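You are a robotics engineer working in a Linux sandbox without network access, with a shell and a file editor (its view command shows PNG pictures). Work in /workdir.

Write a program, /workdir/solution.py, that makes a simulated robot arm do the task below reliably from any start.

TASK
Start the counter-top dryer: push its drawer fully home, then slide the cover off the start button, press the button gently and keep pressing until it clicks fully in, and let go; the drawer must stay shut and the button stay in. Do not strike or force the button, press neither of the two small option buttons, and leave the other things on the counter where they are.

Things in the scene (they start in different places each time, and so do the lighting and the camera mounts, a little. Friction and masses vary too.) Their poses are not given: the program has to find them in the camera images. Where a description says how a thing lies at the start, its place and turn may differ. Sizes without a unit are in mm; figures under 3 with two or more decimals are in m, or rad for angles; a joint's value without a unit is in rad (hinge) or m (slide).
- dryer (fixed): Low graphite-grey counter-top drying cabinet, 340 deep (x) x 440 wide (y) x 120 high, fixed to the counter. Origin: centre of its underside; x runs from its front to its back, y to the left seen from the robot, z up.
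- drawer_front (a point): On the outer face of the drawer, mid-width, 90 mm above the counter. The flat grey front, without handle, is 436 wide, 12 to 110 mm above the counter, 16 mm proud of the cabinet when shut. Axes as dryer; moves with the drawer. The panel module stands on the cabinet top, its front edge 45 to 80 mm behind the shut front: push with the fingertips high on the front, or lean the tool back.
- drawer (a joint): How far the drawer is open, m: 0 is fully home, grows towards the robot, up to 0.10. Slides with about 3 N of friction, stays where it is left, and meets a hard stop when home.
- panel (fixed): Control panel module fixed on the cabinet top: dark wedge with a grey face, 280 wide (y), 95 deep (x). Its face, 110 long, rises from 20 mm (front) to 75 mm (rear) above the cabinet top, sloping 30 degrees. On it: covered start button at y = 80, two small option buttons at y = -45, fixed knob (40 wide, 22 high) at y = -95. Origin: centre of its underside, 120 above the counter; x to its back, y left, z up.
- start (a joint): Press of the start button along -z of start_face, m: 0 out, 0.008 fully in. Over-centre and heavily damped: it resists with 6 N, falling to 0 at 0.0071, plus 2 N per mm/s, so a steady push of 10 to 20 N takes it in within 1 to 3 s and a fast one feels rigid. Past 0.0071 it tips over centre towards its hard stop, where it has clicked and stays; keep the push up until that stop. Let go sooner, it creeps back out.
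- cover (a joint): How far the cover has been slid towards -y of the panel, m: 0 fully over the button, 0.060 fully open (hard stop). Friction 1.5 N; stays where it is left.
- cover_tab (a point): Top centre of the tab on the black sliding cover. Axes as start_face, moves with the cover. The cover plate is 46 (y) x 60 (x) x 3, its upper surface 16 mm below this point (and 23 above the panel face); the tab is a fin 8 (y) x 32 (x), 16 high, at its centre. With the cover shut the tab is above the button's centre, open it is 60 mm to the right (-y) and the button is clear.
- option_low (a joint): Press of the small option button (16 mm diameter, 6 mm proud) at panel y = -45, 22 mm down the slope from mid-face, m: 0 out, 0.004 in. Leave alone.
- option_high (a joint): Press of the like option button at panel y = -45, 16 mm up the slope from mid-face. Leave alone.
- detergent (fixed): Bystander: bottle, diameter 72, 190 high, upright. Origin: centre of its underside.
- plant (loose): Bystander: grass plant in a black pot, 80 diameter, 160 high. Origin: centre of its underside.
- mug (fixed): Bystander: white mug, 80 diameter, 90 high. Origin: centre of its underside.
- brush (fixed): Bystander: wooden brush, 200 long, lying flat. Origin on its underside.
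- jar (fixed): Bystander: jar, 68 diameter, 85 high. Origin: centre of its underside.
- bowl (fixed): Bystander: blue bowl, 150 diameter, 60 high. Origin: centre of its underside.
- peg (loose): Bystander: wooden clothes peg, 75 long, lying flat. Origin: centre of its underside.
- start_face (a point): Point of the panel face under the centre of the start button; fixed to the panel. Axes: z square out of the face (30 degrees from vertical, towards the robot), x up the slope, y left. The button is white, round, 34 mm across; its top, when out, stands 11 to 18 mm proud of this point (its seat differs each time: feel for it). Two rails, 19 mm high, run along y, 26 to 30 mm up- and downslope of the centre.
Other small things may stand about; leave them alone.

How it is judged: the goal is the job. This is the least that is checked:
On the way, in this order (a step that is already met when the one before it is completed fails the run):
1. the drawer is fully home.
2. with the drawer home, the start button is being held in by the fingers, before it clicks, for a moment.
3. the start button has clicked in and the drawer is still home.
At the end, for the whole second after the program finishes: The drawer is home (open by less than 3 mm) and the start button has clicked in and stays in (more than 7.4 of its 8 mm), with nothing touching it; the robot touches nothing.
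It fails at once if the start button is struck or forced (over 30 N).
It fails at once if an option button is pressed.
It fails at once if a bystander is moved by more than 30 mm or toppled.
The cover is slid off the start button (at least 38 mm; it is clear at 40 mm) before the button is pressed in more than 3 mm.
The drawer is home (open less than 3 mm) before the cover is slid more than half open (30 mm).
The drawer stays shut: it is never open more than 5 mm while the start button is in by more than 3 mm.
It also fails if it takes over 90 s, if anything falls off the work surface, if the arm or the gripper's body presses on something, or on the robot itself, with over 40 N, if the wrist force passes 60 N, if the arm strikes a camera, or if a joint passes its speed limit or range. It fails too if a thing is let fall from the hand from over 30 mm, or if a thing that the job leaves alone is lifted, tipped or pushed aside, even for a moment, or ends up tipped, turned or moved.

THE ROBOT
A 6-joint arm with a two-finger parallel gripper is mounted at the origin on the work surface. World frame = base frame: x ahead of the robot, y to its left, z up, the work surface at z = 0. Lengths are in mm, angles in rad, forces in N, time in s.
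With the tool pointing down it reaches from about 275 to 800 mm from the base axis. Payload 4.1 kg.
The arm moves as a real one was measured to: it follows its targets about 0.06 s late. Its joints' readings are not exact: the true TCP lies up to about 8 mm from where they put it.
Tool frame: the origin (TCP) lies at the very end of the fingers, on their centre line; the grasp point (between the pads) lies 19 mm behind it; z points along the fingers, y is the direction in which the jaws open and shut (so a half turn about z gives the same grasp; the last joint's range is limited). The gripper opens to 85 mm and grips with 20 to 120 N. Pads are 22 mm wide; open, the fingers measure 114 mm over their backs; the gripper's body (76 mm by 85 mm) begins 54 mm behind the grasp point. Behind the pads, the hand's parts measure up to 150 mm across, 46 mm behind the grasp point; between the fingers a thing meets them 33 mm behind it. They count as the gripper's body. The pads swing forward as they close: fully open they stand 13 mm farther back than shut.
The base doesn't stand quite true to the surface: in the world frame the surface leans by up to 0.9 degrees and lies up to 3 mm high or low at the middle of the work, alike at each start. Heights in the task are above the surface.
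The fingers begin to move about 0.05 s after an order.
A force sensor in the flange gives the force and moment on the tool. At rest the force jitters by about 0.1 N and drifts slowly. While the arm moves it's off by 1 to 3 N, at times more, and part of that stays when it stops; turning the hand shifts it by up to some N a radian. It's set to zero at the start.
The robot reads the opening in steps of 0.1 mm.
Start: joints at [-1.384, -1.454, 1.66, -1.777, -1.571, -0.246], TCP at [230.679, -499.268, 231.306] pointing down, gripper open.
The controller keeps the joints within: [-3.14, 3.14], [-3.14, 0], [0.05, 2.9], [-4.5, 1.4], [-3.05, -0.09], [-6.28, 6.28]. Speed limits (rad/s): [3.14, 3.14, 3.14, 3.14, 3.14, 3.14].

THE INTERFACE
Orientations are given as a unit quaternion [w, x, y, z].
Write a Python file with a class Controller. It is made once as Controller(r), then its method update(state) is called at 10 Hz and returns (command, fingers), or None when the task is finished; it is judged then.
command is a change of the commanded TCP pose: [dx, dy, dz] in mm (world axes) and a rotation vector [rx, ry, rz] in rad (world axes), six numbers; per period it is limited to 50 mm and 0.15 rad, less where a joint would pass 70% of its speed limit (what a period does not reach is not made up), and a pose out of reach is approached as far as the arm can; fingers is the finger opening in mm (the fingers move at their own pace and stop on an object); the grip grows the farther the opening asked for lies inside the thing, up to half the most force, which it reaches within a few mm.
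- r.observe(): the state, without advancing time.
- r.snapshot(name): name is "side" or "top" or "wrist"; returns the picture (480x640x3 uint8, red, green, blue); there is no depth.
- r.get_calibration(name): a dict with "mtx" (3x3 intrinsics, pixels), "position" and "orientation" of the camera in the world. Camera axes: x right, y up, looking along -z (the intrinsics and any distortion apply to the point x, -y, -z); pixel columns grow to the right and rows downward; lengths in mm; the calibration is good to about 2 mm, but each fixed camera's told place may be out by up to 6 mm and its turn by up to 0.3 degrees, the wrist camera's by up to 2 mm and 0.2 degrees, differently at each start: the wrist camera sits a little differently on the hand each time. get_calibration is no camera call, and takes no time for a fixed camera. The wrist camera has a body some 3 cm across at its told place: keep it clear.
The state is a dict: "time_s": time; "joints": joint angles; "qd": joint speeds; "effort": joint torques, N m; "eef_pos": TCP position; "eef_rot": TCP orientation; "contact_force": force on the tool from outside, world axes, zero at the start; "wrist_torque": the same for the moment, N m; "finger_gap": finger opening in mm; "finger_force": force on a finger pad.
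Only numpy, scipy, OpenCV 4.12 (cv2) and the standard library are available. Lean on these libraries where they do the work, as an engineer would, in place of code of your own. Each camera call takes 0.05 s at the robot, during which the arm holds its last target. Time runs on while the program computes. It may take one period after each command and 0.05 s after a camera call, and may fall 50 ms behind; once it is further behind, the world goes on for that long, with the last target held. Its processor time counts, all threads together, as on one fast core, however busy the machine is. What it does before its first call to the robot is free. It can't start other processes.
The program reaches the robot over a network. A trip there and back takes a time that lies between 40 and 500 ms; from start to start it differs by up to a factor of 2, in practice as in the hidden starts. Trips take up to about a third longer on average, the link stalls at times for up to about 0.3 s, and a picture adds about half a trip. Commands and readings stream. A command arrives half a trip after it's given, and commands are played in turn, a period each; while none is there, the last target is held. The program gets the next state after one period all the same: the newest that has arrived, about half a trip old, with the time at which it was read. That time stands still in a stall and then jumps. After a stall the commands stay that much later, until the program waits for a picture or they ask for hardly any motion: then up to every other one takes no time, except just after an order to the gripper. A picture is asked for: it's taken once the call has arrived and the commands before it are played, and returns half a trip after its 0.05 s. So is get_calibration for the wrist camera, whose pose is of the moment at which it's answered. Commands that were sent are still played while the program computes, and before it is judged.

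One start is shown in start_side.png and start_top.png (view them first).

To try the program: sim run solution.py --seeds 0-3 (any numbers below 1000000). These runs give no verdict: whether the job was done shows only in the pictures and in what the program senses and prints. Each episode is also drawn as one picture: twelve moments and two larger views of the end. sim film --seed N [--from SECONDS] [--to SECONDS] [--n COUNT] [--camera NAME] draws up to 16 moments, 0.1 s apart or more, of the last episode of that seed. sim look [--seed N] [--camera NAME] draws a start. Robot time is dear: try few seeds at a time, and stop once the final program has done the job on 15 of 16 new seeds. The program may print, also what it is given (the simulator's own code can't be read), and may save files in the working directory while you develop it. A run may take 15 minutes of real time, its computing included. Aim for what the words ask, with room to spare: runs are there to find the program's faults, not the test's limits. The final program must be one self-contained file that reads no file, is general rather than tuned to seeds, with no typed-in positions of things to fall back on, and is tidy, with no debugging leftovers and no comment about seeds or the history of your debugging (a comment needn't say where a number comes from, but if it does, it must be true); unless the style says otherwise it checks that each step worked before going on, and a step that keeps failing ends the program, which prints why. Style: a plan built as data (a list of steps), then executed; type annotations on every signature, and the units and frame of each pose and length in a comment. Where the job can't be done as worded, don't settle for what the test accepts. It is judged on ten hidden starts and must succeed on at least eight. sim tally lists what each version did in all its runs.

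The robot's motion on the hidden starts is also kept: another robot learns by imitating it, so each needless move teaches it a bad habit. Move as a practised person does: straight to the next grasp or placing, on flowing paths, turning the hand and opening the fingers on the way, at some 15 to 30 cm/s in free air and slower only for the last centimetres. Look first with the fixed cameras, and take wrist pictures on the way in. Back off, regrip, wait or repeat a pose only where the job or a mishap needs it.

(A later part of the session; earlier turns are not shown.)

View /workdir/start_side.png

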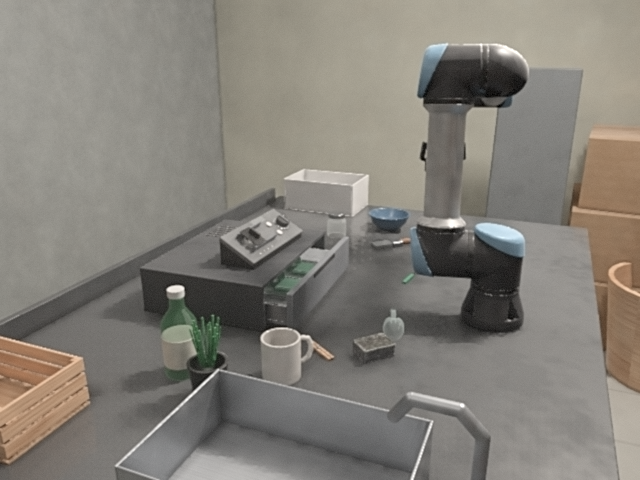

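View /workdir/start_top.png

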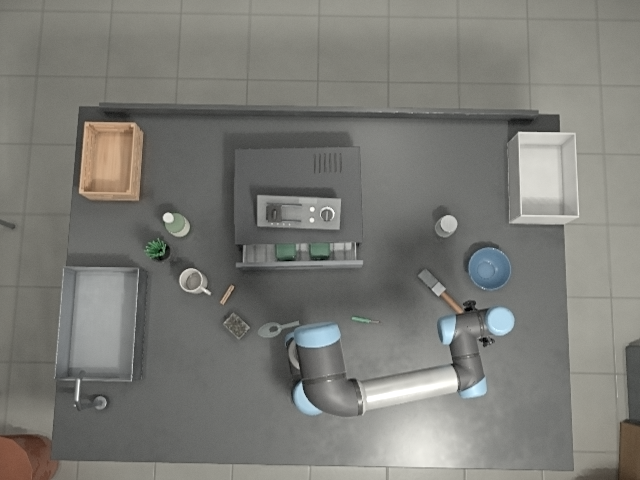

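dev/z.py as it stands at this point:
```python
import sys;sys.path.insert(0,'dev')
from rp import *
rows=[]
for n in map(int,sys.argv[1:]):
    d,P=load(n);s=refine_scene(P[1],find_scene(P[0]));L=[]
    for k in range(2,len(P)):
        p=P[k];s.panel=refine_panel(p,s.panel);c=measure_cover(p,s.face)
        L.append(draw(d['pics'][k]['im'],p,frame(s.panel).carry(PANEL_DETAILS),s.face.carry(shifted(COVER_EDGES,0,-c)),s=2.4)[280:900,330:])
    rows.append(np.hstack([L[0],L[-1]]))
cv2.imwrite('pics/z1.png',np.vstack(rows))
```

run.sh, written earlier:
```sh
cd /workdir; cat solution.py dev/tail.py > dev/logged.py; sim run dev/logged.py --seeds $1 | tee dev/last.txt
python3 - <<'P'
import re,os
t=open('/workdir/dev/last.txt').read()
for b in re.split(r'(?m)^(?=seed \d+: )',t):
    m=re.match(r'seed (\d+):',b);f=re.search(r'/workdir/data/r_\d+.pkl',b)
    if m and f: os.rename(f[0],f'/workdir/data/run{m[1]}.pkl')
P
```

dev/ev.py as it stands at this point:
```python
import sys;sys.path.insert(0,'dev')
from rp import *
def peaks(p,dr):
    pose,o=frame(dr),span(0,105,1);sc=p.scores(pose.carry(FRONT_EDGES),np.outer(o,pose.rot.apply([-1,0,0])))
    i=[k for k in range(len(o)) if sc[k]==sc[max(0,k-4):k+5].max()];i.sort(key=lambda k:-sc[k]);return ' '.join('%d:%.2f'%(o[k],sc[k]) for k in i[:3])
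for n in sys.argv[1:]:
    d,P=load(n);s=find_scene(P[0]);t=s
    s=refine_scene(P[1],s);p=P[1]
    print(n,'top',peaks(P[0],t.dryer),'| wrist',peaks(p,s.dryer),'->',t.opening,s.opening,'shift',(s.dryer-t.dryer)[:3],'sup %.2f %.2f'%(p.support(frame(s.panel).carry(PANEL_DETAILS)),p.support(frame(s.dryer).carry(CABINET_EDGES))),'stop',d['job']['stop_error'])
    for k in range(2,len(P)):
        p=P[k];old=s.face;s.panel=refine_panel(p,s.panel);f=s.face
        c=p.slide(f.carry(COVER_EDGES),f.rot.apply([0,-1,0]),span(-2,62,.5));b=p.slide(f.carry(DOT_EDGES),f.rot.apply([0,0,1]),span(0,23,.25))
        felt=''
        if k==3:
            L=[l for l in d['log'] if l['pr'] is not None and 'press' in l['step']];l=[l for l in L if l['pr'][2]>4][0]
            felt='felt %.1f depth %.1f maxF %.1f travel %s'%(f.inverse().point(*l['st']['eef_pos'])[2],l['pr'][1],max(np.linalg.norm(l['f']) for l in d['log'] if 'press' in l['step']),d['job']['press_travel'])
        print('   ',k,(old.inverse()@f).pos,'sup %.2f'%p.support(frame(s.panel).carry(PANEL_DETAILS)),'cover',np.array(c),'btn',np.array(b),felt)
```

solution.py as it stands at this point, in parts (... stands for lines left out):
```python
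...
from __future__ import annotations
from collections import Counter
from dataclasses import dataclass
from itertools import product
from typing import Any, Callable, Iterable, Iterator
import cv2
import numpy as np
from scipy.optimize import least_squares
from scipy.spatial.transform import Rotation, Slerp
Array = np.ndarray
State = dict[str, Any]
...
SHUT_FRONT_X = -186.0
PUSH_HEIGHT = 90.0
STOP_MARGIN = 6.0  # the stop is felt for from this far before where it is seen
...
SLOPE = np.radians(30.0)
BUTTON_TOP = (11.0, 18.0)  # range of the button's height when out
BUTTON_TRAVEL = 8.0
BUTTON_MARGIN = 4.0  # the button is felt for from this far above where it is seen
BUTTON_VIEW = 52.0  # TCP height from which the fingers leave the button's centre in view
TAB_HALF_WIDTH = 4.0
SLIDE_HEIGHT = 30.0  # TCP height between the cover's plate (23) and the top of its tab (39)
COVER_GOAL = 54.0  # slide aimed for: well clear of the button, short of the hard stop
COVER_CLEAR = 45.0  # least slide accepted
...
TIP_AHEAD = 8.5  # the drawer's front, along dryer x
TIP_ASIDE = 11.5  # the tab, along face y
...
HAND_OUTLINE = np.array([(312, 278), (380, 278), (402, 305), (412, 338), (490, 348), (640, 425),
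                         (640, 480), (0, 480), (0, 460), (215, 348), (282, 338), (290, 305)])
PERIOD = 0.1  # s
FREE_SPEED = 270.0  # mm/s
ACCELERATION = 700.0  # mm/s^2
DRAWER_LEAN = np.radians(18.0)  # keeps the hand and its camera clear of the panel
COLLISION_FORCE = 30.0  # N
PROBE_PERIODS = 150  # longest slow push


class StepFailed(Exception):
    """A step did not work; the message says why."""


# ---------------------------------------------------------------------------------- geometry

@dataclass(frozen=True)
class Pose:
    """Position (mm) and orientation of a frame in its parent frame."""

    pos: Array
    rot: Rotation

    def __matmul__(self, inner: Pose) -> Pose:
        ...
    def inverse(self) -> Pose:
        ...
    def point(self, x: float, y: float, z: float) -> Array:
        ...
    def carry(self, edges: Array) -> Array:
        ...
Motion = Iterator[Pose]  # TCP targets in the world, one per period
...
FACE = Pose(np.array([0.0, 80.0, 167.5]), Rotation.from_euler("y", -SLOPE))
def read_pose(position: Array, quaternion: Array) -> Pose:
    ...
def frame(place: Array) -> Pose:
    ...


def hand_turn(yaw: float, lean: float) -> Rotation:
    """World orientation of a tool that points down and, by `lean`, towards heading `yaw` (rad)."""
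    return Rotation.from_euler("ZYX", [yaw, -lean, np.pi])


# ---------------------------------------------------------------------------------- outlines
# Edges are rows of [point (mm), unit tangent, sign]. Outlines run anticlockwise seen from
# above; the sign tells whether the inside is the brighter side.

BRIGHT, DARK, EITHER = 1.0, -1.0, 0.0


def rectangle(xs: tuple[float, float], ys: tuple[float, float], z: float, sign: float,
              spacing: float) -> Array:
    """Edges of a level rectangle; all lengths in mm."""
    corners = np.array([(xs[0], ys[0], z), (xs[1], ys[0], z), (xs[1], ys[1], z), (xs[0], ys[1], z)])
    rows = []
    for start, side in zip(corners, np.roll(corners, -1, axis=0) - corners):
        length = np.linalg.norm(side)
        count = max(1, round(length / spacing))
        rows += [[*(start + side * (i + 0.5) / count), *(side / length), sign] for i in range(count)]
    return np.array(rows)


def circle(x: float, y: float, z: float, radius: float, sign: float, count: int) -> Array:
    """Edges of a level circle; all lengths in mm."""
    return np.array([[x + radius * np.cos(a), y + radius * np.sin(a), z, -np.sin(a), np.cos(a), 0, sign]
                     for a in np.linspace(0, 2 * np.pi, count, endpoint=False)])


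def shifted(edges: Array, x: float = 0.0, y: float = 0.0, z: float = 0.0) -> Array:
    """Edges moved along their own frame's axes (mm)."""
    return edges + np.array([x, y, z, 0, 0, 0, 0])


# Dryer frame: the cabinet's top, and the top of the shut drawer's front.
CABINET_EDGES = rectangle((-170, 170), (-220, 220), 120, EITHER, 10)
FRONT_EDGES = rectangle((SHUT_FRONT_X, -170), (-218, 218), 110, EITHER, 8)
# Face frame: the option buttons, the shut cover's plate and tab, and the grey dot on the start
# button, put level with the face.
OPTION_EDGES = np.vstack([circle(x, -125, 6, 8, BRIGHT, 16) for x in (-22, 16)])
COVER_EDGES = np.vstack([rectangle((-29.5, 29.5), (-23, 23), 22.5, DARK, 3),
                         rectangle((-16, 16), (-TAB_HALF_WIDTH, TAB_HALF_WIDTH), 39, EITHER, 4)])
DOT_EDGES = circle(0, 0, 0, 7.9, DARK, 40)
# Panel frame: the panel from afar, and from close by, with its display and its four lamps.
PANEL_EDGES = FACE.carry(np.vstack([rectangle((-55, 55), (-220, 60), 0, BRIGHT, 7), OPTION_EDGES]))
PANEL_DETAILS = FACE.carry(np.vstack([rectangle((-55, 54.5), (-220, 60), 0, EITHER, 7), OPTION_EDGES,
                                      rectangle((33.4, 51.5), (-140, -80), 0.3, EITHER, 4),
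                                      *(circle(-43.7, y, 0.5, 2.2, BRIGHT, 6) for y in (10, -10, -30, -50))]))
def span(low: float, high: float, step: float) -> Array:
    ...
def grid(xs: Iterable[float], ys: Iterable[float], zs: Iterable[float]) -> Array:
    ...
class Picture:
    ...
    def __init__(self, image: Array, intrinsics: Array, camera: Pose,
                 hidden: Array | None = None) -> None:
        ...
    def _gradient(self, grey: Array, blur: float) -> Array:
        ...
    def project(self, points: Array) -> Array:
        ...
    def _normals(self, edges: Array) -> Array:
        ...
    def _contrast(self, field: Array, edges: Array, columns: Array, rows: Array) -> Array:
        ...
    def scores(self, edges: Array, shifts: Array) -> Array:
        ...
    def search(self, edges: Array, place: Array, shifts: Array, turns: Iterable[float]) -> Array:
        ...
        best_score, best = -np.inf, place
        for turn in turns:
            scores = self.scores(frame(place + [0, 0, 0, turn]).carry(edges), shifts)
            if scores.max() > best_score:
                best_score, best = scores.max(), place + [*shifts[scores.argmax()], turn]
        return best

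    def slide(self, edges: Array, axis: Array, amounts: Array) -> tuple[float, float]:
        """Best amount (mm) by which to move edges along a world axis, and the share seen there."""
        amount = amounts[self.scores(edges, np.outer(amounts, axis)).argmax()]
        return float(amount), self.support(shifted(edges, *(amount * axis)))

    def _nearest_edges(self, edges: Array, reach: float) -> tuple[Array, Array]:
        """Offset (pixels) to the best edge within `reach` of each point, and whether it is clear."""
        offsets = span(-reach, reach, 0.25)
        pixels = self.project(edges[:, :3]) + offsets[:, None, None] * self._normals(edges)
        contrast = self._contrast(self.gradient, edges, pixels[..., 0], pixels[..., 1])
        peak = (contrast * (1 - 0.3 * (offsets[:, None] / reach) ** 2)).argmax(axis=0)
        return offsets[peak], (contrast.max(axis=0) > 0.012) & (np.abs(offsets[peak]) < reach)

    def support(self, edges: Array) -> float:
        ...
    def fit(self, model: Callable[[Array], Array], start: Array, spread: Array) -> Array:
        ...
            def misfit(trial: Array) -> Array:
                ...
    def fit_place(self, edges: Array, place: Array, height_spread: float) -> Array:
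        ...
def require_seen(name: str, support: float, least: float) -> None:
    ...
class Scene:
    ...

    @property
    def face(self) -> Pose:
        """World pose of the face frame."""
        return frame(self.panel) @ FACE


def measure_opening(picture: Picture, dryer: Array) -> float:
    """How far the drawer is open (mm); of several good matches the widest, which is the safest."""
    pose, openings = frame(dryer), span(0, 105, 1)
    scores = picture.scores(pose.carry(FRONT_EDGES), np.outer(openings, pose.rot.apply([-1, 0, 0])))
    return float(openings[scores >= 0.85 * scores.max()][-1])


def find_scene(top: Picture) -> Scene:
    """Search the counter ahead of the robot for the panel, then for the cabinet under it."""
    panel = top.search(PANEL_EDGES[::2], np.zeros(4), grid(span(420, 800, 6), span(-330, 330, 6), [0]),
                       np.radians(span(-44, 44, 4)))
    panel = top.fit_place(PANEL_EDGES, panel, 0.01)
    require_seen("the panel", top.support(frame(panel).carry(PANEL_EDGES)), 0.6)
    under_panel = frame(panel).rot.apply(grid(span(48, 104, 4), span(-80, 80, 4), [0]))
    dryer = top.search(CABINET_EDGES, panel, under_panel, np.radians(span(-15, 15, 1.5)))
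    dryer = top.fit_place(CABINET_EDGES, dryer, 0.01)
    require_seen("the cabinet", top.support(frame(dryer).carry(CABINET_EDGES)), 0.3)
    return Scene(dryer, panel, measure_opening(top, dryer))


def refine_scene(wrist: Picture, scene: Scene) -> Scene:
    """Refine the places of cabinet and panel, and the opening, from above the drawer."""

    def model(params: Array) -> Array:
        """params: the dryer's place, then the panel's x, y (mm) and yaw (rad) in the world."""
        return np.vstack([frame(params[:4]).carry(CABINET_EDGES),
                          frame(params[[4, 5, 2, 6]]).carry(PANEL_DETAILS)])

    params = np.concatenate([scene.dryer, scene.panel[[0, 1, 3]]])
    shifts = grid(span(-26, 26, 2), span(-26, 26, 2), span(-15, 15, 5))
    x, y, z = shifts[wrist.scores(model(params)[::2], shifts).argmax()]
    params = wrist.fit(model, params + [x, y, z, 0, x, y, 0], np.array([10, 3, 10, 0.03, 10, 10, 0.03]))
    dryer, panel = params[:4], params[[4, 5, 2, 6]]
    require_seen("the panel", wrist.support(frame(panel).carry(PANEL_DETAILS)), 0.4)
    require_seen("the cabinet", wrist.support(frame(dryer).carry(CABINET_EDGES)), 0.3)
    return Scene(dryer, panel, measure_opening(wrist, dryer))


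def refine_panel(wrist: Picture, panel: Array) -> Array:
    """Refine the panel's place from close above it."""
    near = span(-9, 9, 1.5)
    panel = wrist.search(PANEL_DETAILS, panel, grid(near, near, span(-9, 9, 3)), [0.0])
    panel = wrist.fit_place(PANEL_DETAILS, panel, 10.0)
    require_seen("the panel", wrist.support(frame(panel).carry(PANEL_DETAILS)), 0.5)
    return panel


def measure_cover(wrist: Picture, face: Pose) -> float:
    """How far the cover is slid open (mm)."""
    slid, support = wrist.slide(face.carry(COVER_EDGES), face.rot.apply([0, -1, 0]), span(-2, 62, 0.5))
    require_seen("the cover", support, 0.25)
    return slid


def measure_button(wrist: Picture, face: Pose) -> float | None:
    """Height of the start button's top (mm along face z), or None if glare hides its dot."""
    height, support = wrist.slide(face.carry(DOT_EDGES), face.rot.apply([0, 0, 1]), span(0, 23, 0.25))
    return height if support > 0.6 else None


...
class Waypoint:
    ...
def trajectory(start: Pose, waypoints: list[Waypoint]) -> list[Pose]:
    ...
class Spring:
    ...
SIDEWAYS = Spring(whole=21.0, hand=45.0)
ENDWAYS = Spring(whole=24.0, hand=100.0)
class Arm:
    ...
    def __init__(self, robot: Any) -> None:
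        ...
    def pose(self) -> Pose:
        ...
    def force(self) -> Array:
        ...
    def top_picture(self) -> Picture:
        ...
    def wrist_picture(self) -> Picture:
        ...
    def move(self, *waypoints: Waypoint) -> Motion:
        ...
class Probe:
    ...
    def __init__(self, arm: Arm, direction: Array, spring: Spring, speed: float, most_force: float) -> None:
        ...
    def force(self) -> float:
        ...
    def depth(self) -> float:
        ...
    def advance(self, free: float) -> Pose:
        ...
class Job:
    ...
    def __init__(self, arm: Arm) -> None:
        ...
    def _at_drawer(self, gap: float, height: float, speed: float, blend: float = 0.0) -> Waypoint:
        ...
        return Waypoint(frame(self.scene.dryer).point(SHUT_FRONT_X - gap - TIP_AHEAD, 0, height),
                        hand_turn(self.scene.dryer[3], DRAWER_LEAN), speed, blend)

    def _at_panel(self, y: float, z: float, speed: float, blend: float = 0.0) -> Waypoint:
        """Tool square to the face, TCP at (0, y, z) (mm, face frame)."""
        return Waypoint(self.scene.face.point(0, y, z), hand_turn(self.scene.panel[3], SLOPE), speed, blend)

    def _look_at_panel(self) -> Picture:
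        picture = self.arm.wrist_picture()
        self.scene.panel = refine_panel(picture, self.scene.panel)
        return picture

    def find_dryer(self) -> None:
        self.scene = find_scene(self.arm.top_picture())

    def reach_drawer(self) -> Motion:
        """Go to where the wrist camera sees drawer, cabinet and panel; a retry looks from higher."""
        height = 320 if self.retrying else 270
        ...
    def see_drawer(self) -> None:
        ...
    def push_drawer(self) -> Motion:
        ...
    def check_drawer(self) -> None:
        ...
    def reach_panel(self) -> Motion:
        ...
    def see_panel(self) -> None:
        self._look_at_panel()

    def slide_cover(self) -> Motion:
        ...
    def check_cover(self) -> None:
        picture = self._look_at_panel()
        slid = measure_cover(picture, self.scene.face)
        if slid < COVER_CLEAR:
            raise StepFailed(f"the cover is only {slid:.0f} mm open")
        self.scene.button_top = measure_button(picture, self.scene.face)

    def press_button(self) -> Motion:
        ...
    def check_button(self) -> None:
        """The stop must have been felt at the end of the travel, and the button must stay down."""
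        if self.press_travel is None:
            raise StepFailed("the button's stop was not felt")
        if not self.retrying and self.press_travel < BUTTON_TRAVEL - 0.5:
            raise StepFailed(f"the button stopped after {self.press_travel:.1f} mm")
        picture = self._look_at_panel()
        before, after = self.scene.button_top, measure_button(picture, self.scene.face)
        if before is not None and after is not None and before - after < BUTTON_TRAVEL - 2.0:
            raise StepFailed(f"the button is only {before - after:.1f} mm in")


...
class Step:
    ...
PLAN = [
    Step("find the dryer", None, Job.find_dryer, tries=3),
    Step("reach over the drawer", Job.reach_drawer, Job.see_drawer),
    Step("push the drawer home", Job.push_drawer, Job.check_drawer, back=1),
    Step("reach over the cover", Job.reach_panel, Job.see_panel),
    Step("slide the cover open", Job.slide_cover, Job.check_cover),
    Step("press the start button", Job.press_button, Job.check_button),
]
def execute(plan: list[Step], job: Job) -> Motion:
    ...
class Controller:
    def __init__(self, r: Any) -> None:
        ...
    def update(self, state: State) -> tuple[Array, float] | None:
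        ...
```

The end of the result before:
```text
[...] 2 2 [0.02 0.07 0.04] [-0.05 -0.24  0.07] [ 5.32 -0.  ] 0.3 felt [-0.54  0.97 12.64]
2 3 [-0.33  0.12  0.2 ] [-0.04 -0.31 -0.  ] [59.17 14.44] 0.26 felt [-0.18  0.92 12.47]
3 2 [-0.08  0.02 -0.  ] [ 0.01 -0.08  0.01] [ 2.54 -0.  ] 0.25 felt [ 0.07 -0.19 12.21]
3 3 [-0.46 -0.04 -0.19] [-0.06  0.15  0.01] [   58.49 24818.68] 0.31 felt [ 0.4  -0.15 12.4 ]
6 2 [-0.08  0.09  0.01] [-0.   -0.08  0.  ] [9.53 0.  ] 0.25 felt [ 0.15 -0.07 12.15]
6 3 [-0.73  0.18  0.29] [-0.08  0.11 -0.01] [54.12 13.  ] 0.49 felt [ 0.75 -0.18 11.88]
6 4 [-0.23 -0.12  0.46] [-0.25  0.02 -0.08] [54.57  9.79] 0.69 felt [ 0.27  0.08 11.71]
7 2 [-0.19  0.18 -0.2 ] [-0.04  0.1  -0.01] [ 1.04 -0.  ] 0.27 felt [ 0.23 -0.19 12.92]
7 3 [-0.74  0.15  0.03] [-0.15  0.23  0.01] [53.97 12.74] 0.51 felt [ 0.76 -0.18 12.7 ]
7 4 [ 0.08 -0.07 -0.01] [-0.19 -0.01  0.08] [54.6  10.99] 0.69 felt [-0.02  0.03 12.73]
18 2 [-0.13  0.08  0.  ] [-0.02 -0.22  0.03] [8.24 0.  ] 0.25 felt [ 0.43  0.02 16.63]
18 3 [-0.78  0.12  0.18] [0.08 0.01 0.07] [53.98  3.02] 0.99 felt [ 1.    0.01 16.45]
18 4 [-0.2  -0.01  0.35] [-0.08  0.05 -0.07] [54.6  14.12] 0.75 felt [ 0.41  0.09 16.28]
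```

```bash
cd /workdir; python3 - <<'E'
s=open('solution.py').read()
def R(a,b):
    global s
    assert s.count(a)==1,a
    s=s.replace(a,b)
def B(a,b,new):
    global s
    i=s.index(a);j=s.index(b,i) if b else len(s)
    s=s[:i]+new+s[j:]
B("def rectangle(","def circle(",'''def chain(corners: list[tuple[float, float]], z: float, sign: float, spacing: float) -> Array:
    """Edges along level straight lines through the corners (x, y); all lengths in mm."""
    points = np.array([(x, y, z) for x, y in corners], float)
    rows = []
    for start, side in zip(points, np.diff(points, axis=0)):
        length = np.linalg.norm(side)
        count = max(1, round(length / spacing))
        rows += [[*(start + side * (i + 0.5) / count), *(side / length), sign] for i in range(count)]
    return np.array(rows)


def rectangle(xs: tuple[float, float], ys: tuple[float, float], z: float, sign: float,
              spacing: float) -> Array:
    """Edges of a level rectangle; all lengths in mm."""
    return chain([(xs[i], ys[j]) for i, j in ((0, 0), (1, 0), (1, 1), (0, 1), (0, 0))], z, sign, spacing)


''')
B("# Face frame: the option","\n\n# -----------",'''# Face frame: the option buttons, the shut cover's plate, and the grey dot on the start button,
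# put level with the face.
OPTION_EDGES = np.vstack([circle(x, -125, 6, 8, BRIGHT, 16) for x in (-22, 16)])
COVER_EDGES = rectangle((-29.7, 29.7), (-23, 23), 22.5, EITHER, 2)
DOT_EDGES = circle(0, 0, 0, 7.9, DARK, 40)
# Panel frame: the panel from afar, and from close by, where its bevelled rear edge looks double.
PANEL_EDGES = FACE.carry(np.vstack([rectangle((-55, 55), (-220, 60), 0, BRIGHT, 7), OPTION_EDGES]))
PANEL_DETAILS = FACE.carry(np.vstack([
    OPTION_EDGES,
    chain([(55, 60), (-55, 60), (-55, -220), (55, -220)], 0, EITHER, 6),  # face
    chain([(30, 28), (26, 28), (26, -89), (30, -89)], 19, BRIGHT, 4),  # upper rail
    rectangle((33.3, 51.6), (-140, -80), 0.3, EITHER, 4),  # display
    *(circle(-43.8, y, 0.5, 2.2, BRIGHT, 6) for y in (10, -10, -30, -50)),  # lamps
]))
''')
B("    def slide(","    def _nearest",'''    def slide(self, edges: Array, axis: Array, amounts: Array) -> tuple[float, float]:
        """Amount (mm) along a world axis that puts edges on the sharpest ones, and their support."""
        pixels = self.project(edges[:, :3] + amounts[:, None, None] * axis)
        contrast = self._contrast(self.gradient, edges, pixels[..., 0], pixels[..., 1])
        amount = amounts[np.tanh(contrast / 0.1).mean(axis=1).argmax()]
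        return float(amount), self.support(Pose(amount * axis, Rotation.identity()).carry(edges))

''')
B("def shifted(","# Dryer frame","")
B("def measure_opening","def find_scene",'''def measure_opening(picture: Picture, dryer: Array, doubt: float) -> float:
    """How far the drawer is open (mm): the widest that scores within a share `doubt` of the best."""
    pose, openings = frame(dryer), span(0, 105, 1)
    scores = picture.scores(pose.carry(FRONT_EDGES), np.outer(openings, pose.rot.apply([-1, 0, 0])))
    return float(openings[scores >= (1 - doubt) * scores.max()][-1])


''')
R("measure_opening(top, dryer)","measure_opening(top, dryer, doubt=0.0)")
R("    return Scene(dryer, panel, measure_opening(wrist, dryer))","    # Taking the drawer for more open than it is does no harm; the reverse lands the hand on it.\n    return Scene(dryer, panel, measure_opening(wrist, dryer, doubt=0.2))")
open('solution.py','w').write(s)
E
echo "def shifted(e,x=0,y=0,z=0): return e+np.array([x,y,z,0,0,0,0])" > /tmp/a; sed -i '/^def pic(/r /tmp/a' dev/off.py
python3 dev/ev.py 2 3 6 7 18 19
```

```text
2 top 48:0.78 65:0.76 81:0.55 | wrist 49:0.60 35:0.45 1:0.44 -> 48.0 52.0 shift [-14.33  -6.34  -5.86] sup 1.00 0.77 stop 2.062331275803773
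    2 [ 1.23 -0.07  1.08] sup 0.92 cover [5.   0.84] btn [13.25  0.3 ] 
    3 [-0.84 -0.09  0.13] sup 0.84 cover [59.    0.99] btn [13.    0.25] felt 12.3 depth 0.0 maxF 15.3 travel None
3 top 53:0.91 64:0.76 75:0.68 | wrist 54:0.82 38:0.55 69:0.51 -> 53.0 55.0 shift [-3.35  3.58 -5.58] sup 0.99 1.00 stop 0.3200018473181263
    2 [ 0.48 -1.36  1.21] sup 0.72 cover [2.5  0.92] btn [13.5   0.33] 
    3 [ -0.72   2.76 -10.75] sup 0.56 cover [55.    0.71] btn [23.    0.25] felt 23.0 depth 4.0 maxF 15.0 travel None
6 top 42:0.78 63:0.65 25:0.61 | wrist 40:0.68 24:0.51 54:0.38 -> 42.0 41.0 shift [-3.8  -1.05 -4.4 ] sup 1.00 0.89 stop 4.775826005240102
    2 [ 1.   -1.02  0.29] sup 0.93 cover [9.5 0.8] btn [15.75  0.35] 
    3 [-0.91  0.04  0.75] sup 0.88 cover [54.    0.93] btn [12.5   0.25] felt 11.4 depth 11.0 maxF 20.3 travel 8.279156419141959
    4 [-0.65 -0.66  0.57] sup 0.93 cover [55.    0.67] btn [4.5  0.96] 
7 top 32:0.92 43:0.74 55:0.67 | wrist 31:0.75 15:0.49 46:0.49 -> 32.0 32.0 shift [-6.46 -2.68 -7.67] sup 0.99 0.93 stop 1.1640455877501275
    2 [ 1.12 -1.14  0.47] sup 0.73 cover [1.   0.72] btn [11.75  0.4 ] 
    3 [ 1.59  0.23 -1.46] sup 0.74 cover [55.    0.53] btn [21.5   0.25] felt 14.6 depth 10.3 maxF 19.6 travel 8.281055386389204
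    4 [-2.59 -1.28  2.94] sup 0.67 cover [53.5   0.91] btn [5.   0.48] 
18 top 35:0.84 19:0.69 46:0.64 | wrist 34:0.68 18:0.55 48:0.44 -> 35.0 35.0 shift [-6.21 -6.   -4.92] sup 1.00 0.72 stop 5.5348202526031205
    2 [ 0.71 -0.77 -0.08] sup 0.96 cover [7.5 0.8] btn [23.    0.62] 
    3 [-0.94  0.39  1.13] sup 0.88 cover [55.    0.68] btn [5.75 0.  ] felt 15.6 depth 6.4 maxF 18.6 travel 8.166406241009245
    4 [-0.33 -0.73  0.7 ] sup 0.97 cover [55.    0.77] btn [8.5 1. ] 
19 top 56:0.79 73:0.76 88:0.63 | wrist 57:0.72 71:0.53 41:0.50 -> 56.0 58.0 shift [-5.64 -9.5  -6.6 ] sup 1.00 0.77 stop None
```

```bash
cd /workdir; python3 dev/z.py 7 3
```

View /workdir/pics/z1.png

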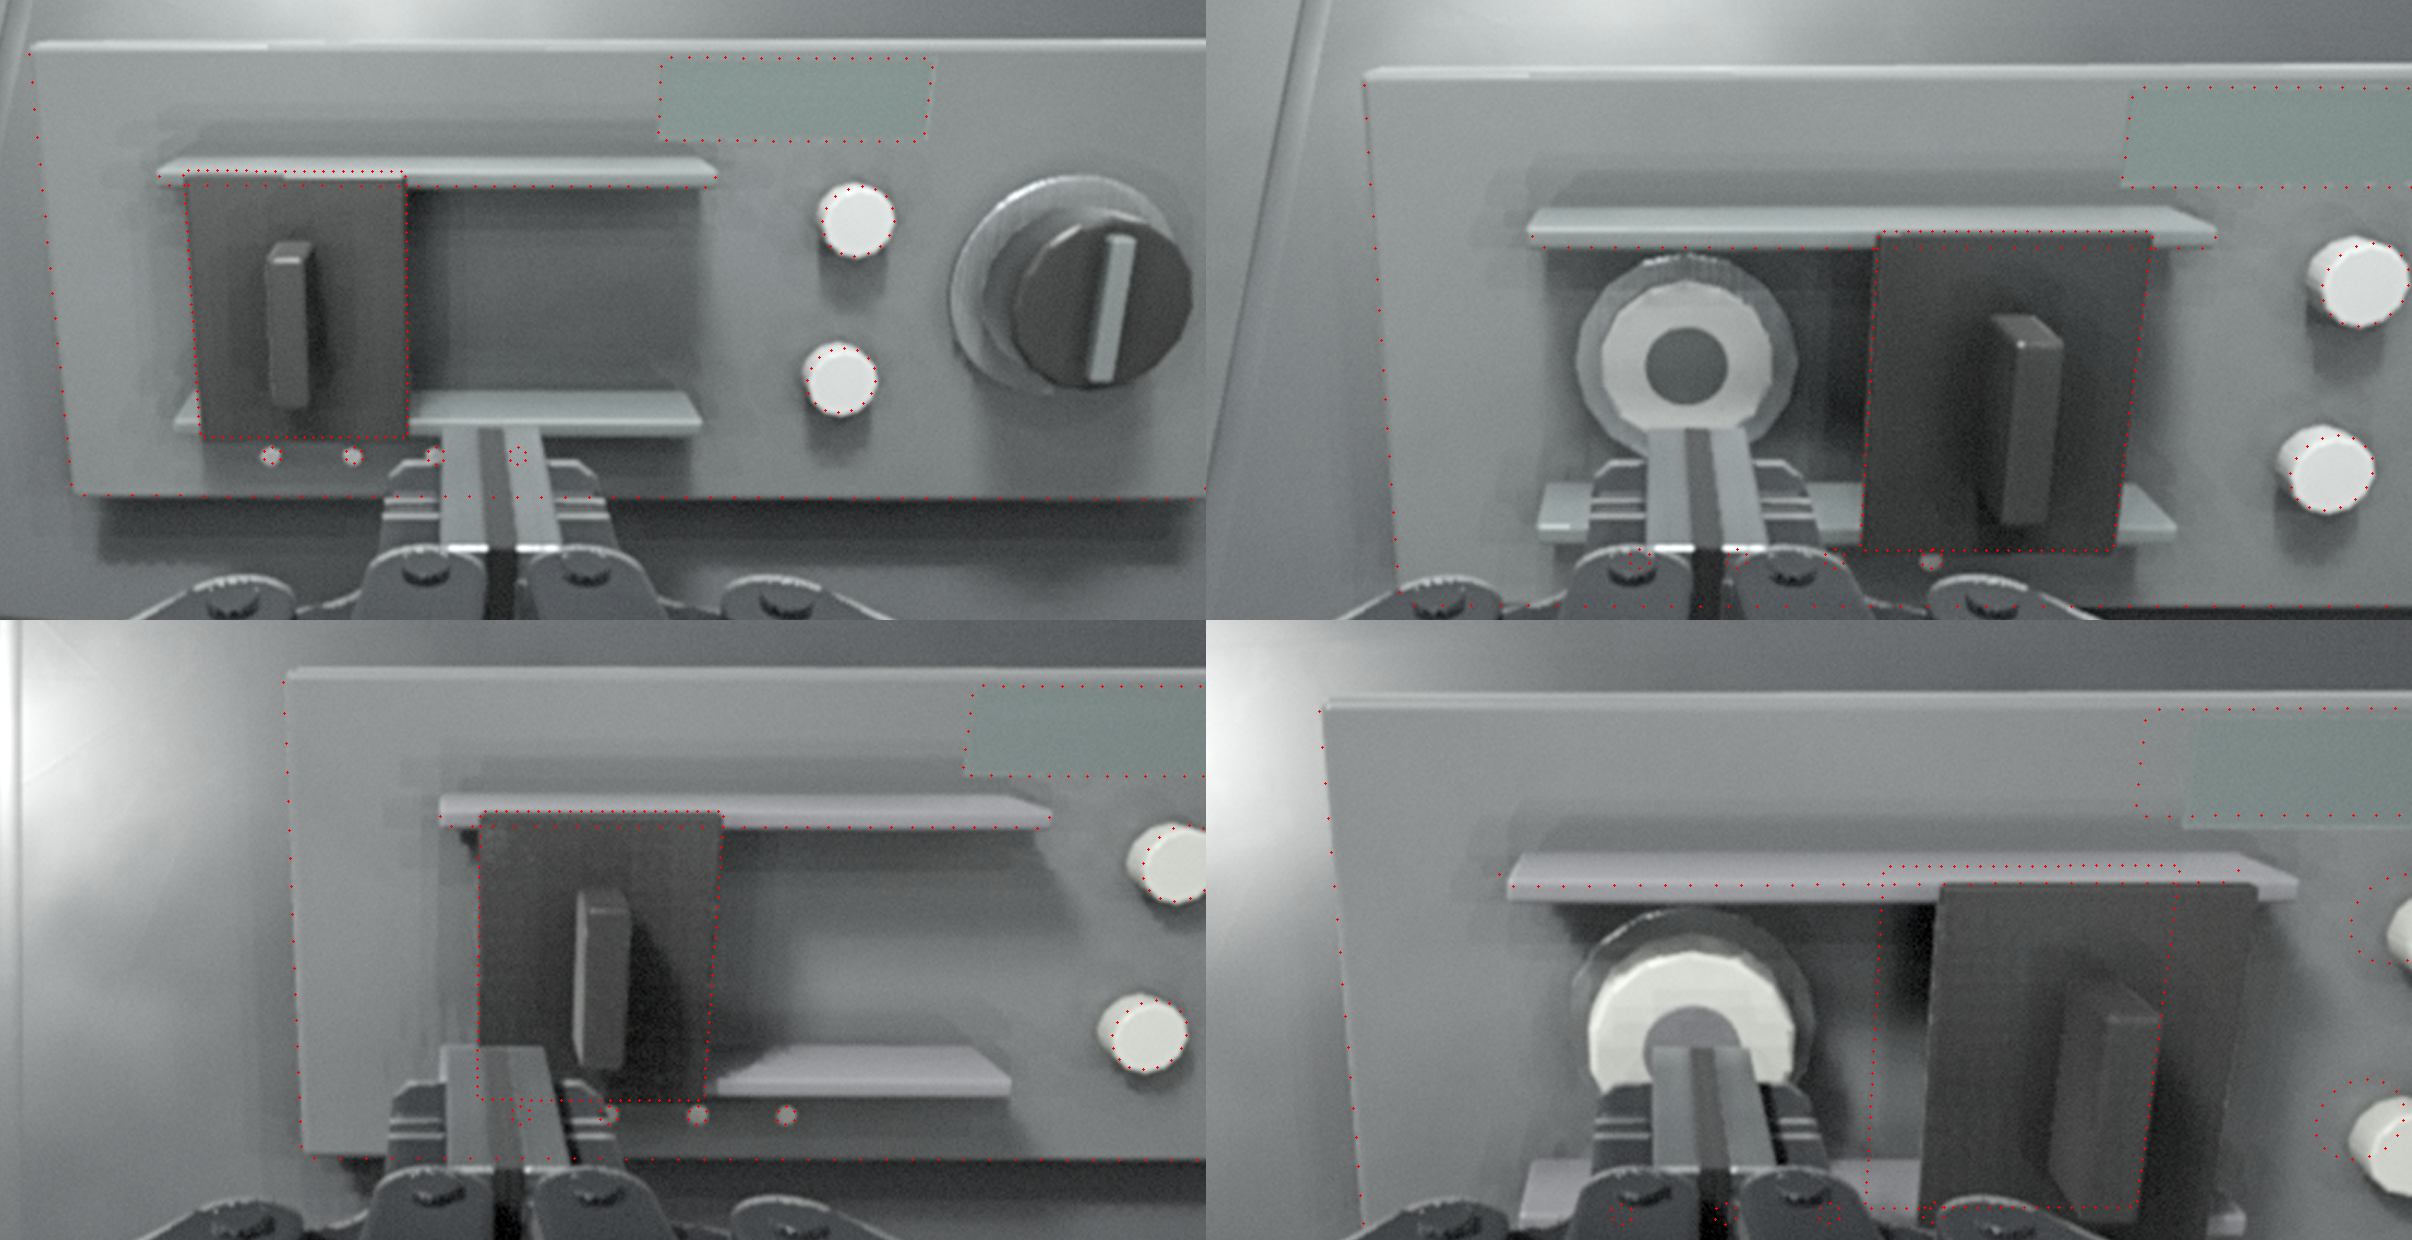

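```bash
cd /workdir; python3 - <<'E'
s=open('solution.py').read()
def R(a,b):
    global s
    assert s.count(a)==1,a
    s=s.replace(a,b)
def B(a,b,new):
    global s
    i=s.index(a);j=s.index(b,i) if b else len(s)
    s=s[:i]+new+s[j:]
B("def refine_panel","def measure_cover",'''def refine_panel(wrist: Picture, panel: Array, doubt: float) -> Array:
    """Refine the panel's place from close above it, searching `doubt` (mm) around the given one."""
    near = span(-doubt, doubt, 1)
    panel = wrist.search(PANEL_DETAILS, panel, grid(near, near, near[::2]), [0.0])
    panel = wrist.fit_place(PANEL_DETAILS, panel, doubt)
    require_seen("the panel", wrist.support(frame(panel).carry(PANEL_DETAILS)), 0.4)
    return panel


''')
B("    height, support = wrist.slide(face.carry(DOT","\n\n# -----------",'''
    def model(params: Array) -> Array:
        """params: y and z of the dot (mm, face frame)."""
        return (face @ Pose(np.array([0, *params]), Rotation.identity())).carry(DOT_EDGES)

    height, _ = wrist.slide(face.carry(DOT_EDGES), face.rot.apply([0, 0, 1]), span(0, 23, 0.5))
    params = wrist.fit(model, np.array([0, height]), np.array([1.0, 3.0]))
    return float(params[1]) if wrist.support(model(params)) > 0.7 else None
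''')
B("    def _look_at_panel","    def find_dryer","")
R("        self._look_at_panel()\n","        self.scene.panel = refine_panel(self.arm.wrist_picture(), self.scene.panel, doubt=6.0)\n")
R("""        picture = self._look_at_panel()
        slid""","""        picture = self.arm.wrist_picture()
        self.scene.panel = refine_panel(picture, self.scene.panel, doubt=1.0)
        slid""")
R("""        picture = self._look_at_panel()
        before, after = self.scene.button_top, measure_button(picture, self.scene.face)""","""        before, after = self.scene.button_top, measure_button(self.arm.wrist_picture(), self.scene.face)""")
open('solution.py','w').write(s)
s=open('dev/ev.py').read()
R("s.panel=refine_panel(p,s.panel)","s.panel=refine_panel(p,s.panel,6 if k==2 else 1) if k<4 else s.panel")
R("'btn',np.array(b)","'btn',b and round(b,1)")
R("b=p.slide(f.carry(DOT_EDGES),f.rot.apply([0,0,1]),span(0,23,.25))","b=measure_button(p,f)")
open('dev/ev.py','w').write(s)
E
python3 dev/ev.py 2 3 6 7 18 | cut -c1-150; bash dev/run.sh 19-22;  python3 dev/ev.py 19 20 21 22
```

```text
2 top 48:0.78 65:0.76 81:0.55 | wrist 49:0.60 35:0.45 1:0.44 -> 48.0 52.0 shift [-14.33  -6.34  -5.86] sup 1.00 0.77 stop 2.062331275803773
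    2 [ 1.21 -0.07  1.08] sup 0.92 cover [5.   0.84] btn None 
    3 [-0.83 -0.09  0.12] sup 0.84 cover [59.    0.99] btn None felt 12.3 depth 0.0 maxF 15.3 travel None
3 top 53:0.91 64:0.76 75:0.68 | wrist 54:0.82 38:0.55 69:0.51 -> 53.0 55.0 shift [-3.35  3.58 -5.58] sup 0.99 1.00 stop 0.3200018473181263
    2 [ 0.55 -1.39  1.15] sup 0.72 cover [2.5  0.89] btn None 
    3 [-0.66 -0.23 -0.  ] sup 0.64 cover [58.    0.93] btn None felt 12.3 depth 4.0 maxF 15.0 travel None
6 top 42:0.78 63:0.65 25:0.61 | wrist 40:0.68 24:0.51 54:0.38 -> 42.0 41.0 shift [-3.8  -1.05 -4.4 ] sup 1.00 0.89 stop 4.775826005240102
    2 [ 1.02 -1.02  0.3 ] sup 0.93 cover [9.5 0.8] btn None 
    3 [-0.93  0.04  0.73] sup 0.88 cover [54.    0.93] btn None felt 11.5 depth 11.0 maxF 20.3 travel 8.279156419141959
    4 [0. 0. 0.] sup 0.65 cover [55.5   0.84] btn 7.8 
7 top 32:0.92 43:0.74 55:0.67 | wrist 31:0.75 15:0.49 46:0.49 -> 32.0 32.0 shift [-6.46 -2.68 -7.67] sup 0.99 0.93 stop 1.1640455877501275
    2 [ 1.11 -1.14  0.47] sup 0.73 cover [1.   0.73] btn None 
    3 [-0.62 -0.3   0.67] sup 0.65 cover [53.5   0.76] btn None felt 12.5 depth 10.3 maxF 19.6 travel 8.281055386389204
    4 [0. 0. 0.] sup 0.54 cover [54.5   0.74] btn 8.4 
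18 top 35:0.84 19:0.69 46:0.64 | wrist 34:0.68 18:0.55 48:0.44 -> 35.0 35.0 shift [-6.21 -6.   -4.92] sup 1.00 0.72 stop 5.5348202526031205
    2 [ 0.71 -0.77 -0.07] sup 0.96 cover [7.5 0.8] btn None 
    3 [-0.96  0.39  1.08] sup 0.88 cover [55.    0.68] btn None felt 15.7 depth 6.4 maxF 18.6 travel 8.166406241009245
    4 [0. 0. 0.] sup 0.76 cover [56.    0.78] btn 11.0 
seed 19: ran (19.89 s, 0.38 s of it while the program computed)
  peaks (forces smoothed over 0.04 s; joint_speed as a share of its limit): {'wrist_N': 28.24, 'joint_speed': 0.27}
  printed:
    The drawer is home, the cover is open and the start button has clicked in.
    {'retrying': False, 'stop_error': -1.3278457885956154, 'press_travel': 8.090097842831376} {'dryer': [708.91, 65.42, -6.52, -0.17], 'panel': [634.87, 98.15, -5.9, -0.17], 'opening': 58.0, 'button_top': 14.23}
    /workdir/data/r_15733686770.pkl
seed 20: stopped at 14.93 s: the program stopped with an error, or used up its computing time (14.93 s, 0.33 s of it while the program computed)
  peaks (forces smoothed over 0.04 s; joint_speed as a share of its limit): {'wrist_N': 31.01, 'joint_speed': 0.28}
  printed:
    Traceback (most recent call last):
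      File "/workdir/dev/logged.py", line 685, in update
        print(s.D['job'],{k:np.round(v,2).tolist() for k,v in s.D['scene'].items()})
                            ~~~~~~~~^^^^^
    TypeError: unsupported operand type(s) for *: 'NoneType' and 'float'
    Could not slide the cover open (try 1 of 2): the cover is only 10 mm open.
    Could not slide the cover open (try 2 of 2): the cover is only 10 mm open.
    Giving up.
seed 21: ran (19.77 s, 0.37 s of it while the program computed)
  peaks (forces smoothed over 0.04 s; joint_speed as a share of its limit): {'wrist_N': 26.39, 'joint_speed': 0.26}
  printed:
    The drawer is home, the cover is open and the start button has clicked in.
    {'retrying': False, 'stop_error': -2.3272612488932403, 'press_travel': 8.293440025491165} {'dryer': [694.84, 111.82, -6.33, -0.16], 'panel': [627.05, 164.99, -4.72, -0.28], 'opening': 38.0, 'button_top': 15.21}
    /workdir/data/r_15730547912.pkl
seed 22: ran (19.26 s, 0.28 s of it while the program computed)
  peaks (forces smoothed over 0.04 s; joint_speed as a share of its limit): {'wrist_N': 28.76, 'joint_speed': 0.27}
  printed:
    The drawer is home, the cover is open and the start button has clicked in.
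    {'retrying': False, 'stop_error': -1.9272458193228816, 'press_travel': 8.086540772808672} {'dryer': [655.72, -1.81, -6.15, 0.18], 'panel': [572.43, 22.75, -6.01, 0.28], 'opening': 35.0, 'button_top': 19.51}
    /workdir/data/r_15730798917.pkl
seed 19 drawn, picture: /workdir/pics/film_31_19.png
seed 20 drawn, picture: /workdir/pics/film_31_20.png
seed 21 drawn, picture: /workdir/pics/film_31_21.png
seed 22 drawn, picture: /workdir/pics/film_31_22.png
4 run
19 top 56:0.79 73:0.76 88:0.63 | wrist 57:0.73 71:0.53 41:0.49 -> 56.0 58.0 shift [ -5.79 -10.95  -6.52] sup 1.00 0.75 stop -1.3278457885956154
    2 [ 0.91 -0.51 -0.16] sup 0.88 cover [4.   0.86] btn None 
    3 [-1.49 -0.1   1.22] sup 0.78 cover [54.    0.87] btn 14.2 felt 12.3 depth 5.9 maxF 16.1 travel 8.090097842831376
    4 [0. 0. 0.] sup 0.71 cover [54.5   0.88] btn 6.9 
Traceback (most recent call last):
  File "/workdir/dev/ev.py", line 7, in <module>
    d,P=load(n);s=find_scene(P[0]);t=s
        ~~~~^^^
  File "/workdir/dev/rp.py", line 4, in load
    d=pickle.load(open(f'data/run{n}.pkl','rb'));st=d['st0'];c=d['wrist_c']
                  ~~~~^^^^^^^^^^^^^^^^^^^^^^^^^
FileNotFoundError: [Errno 2] No such file or directory: 'data/run20.pkl'
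```

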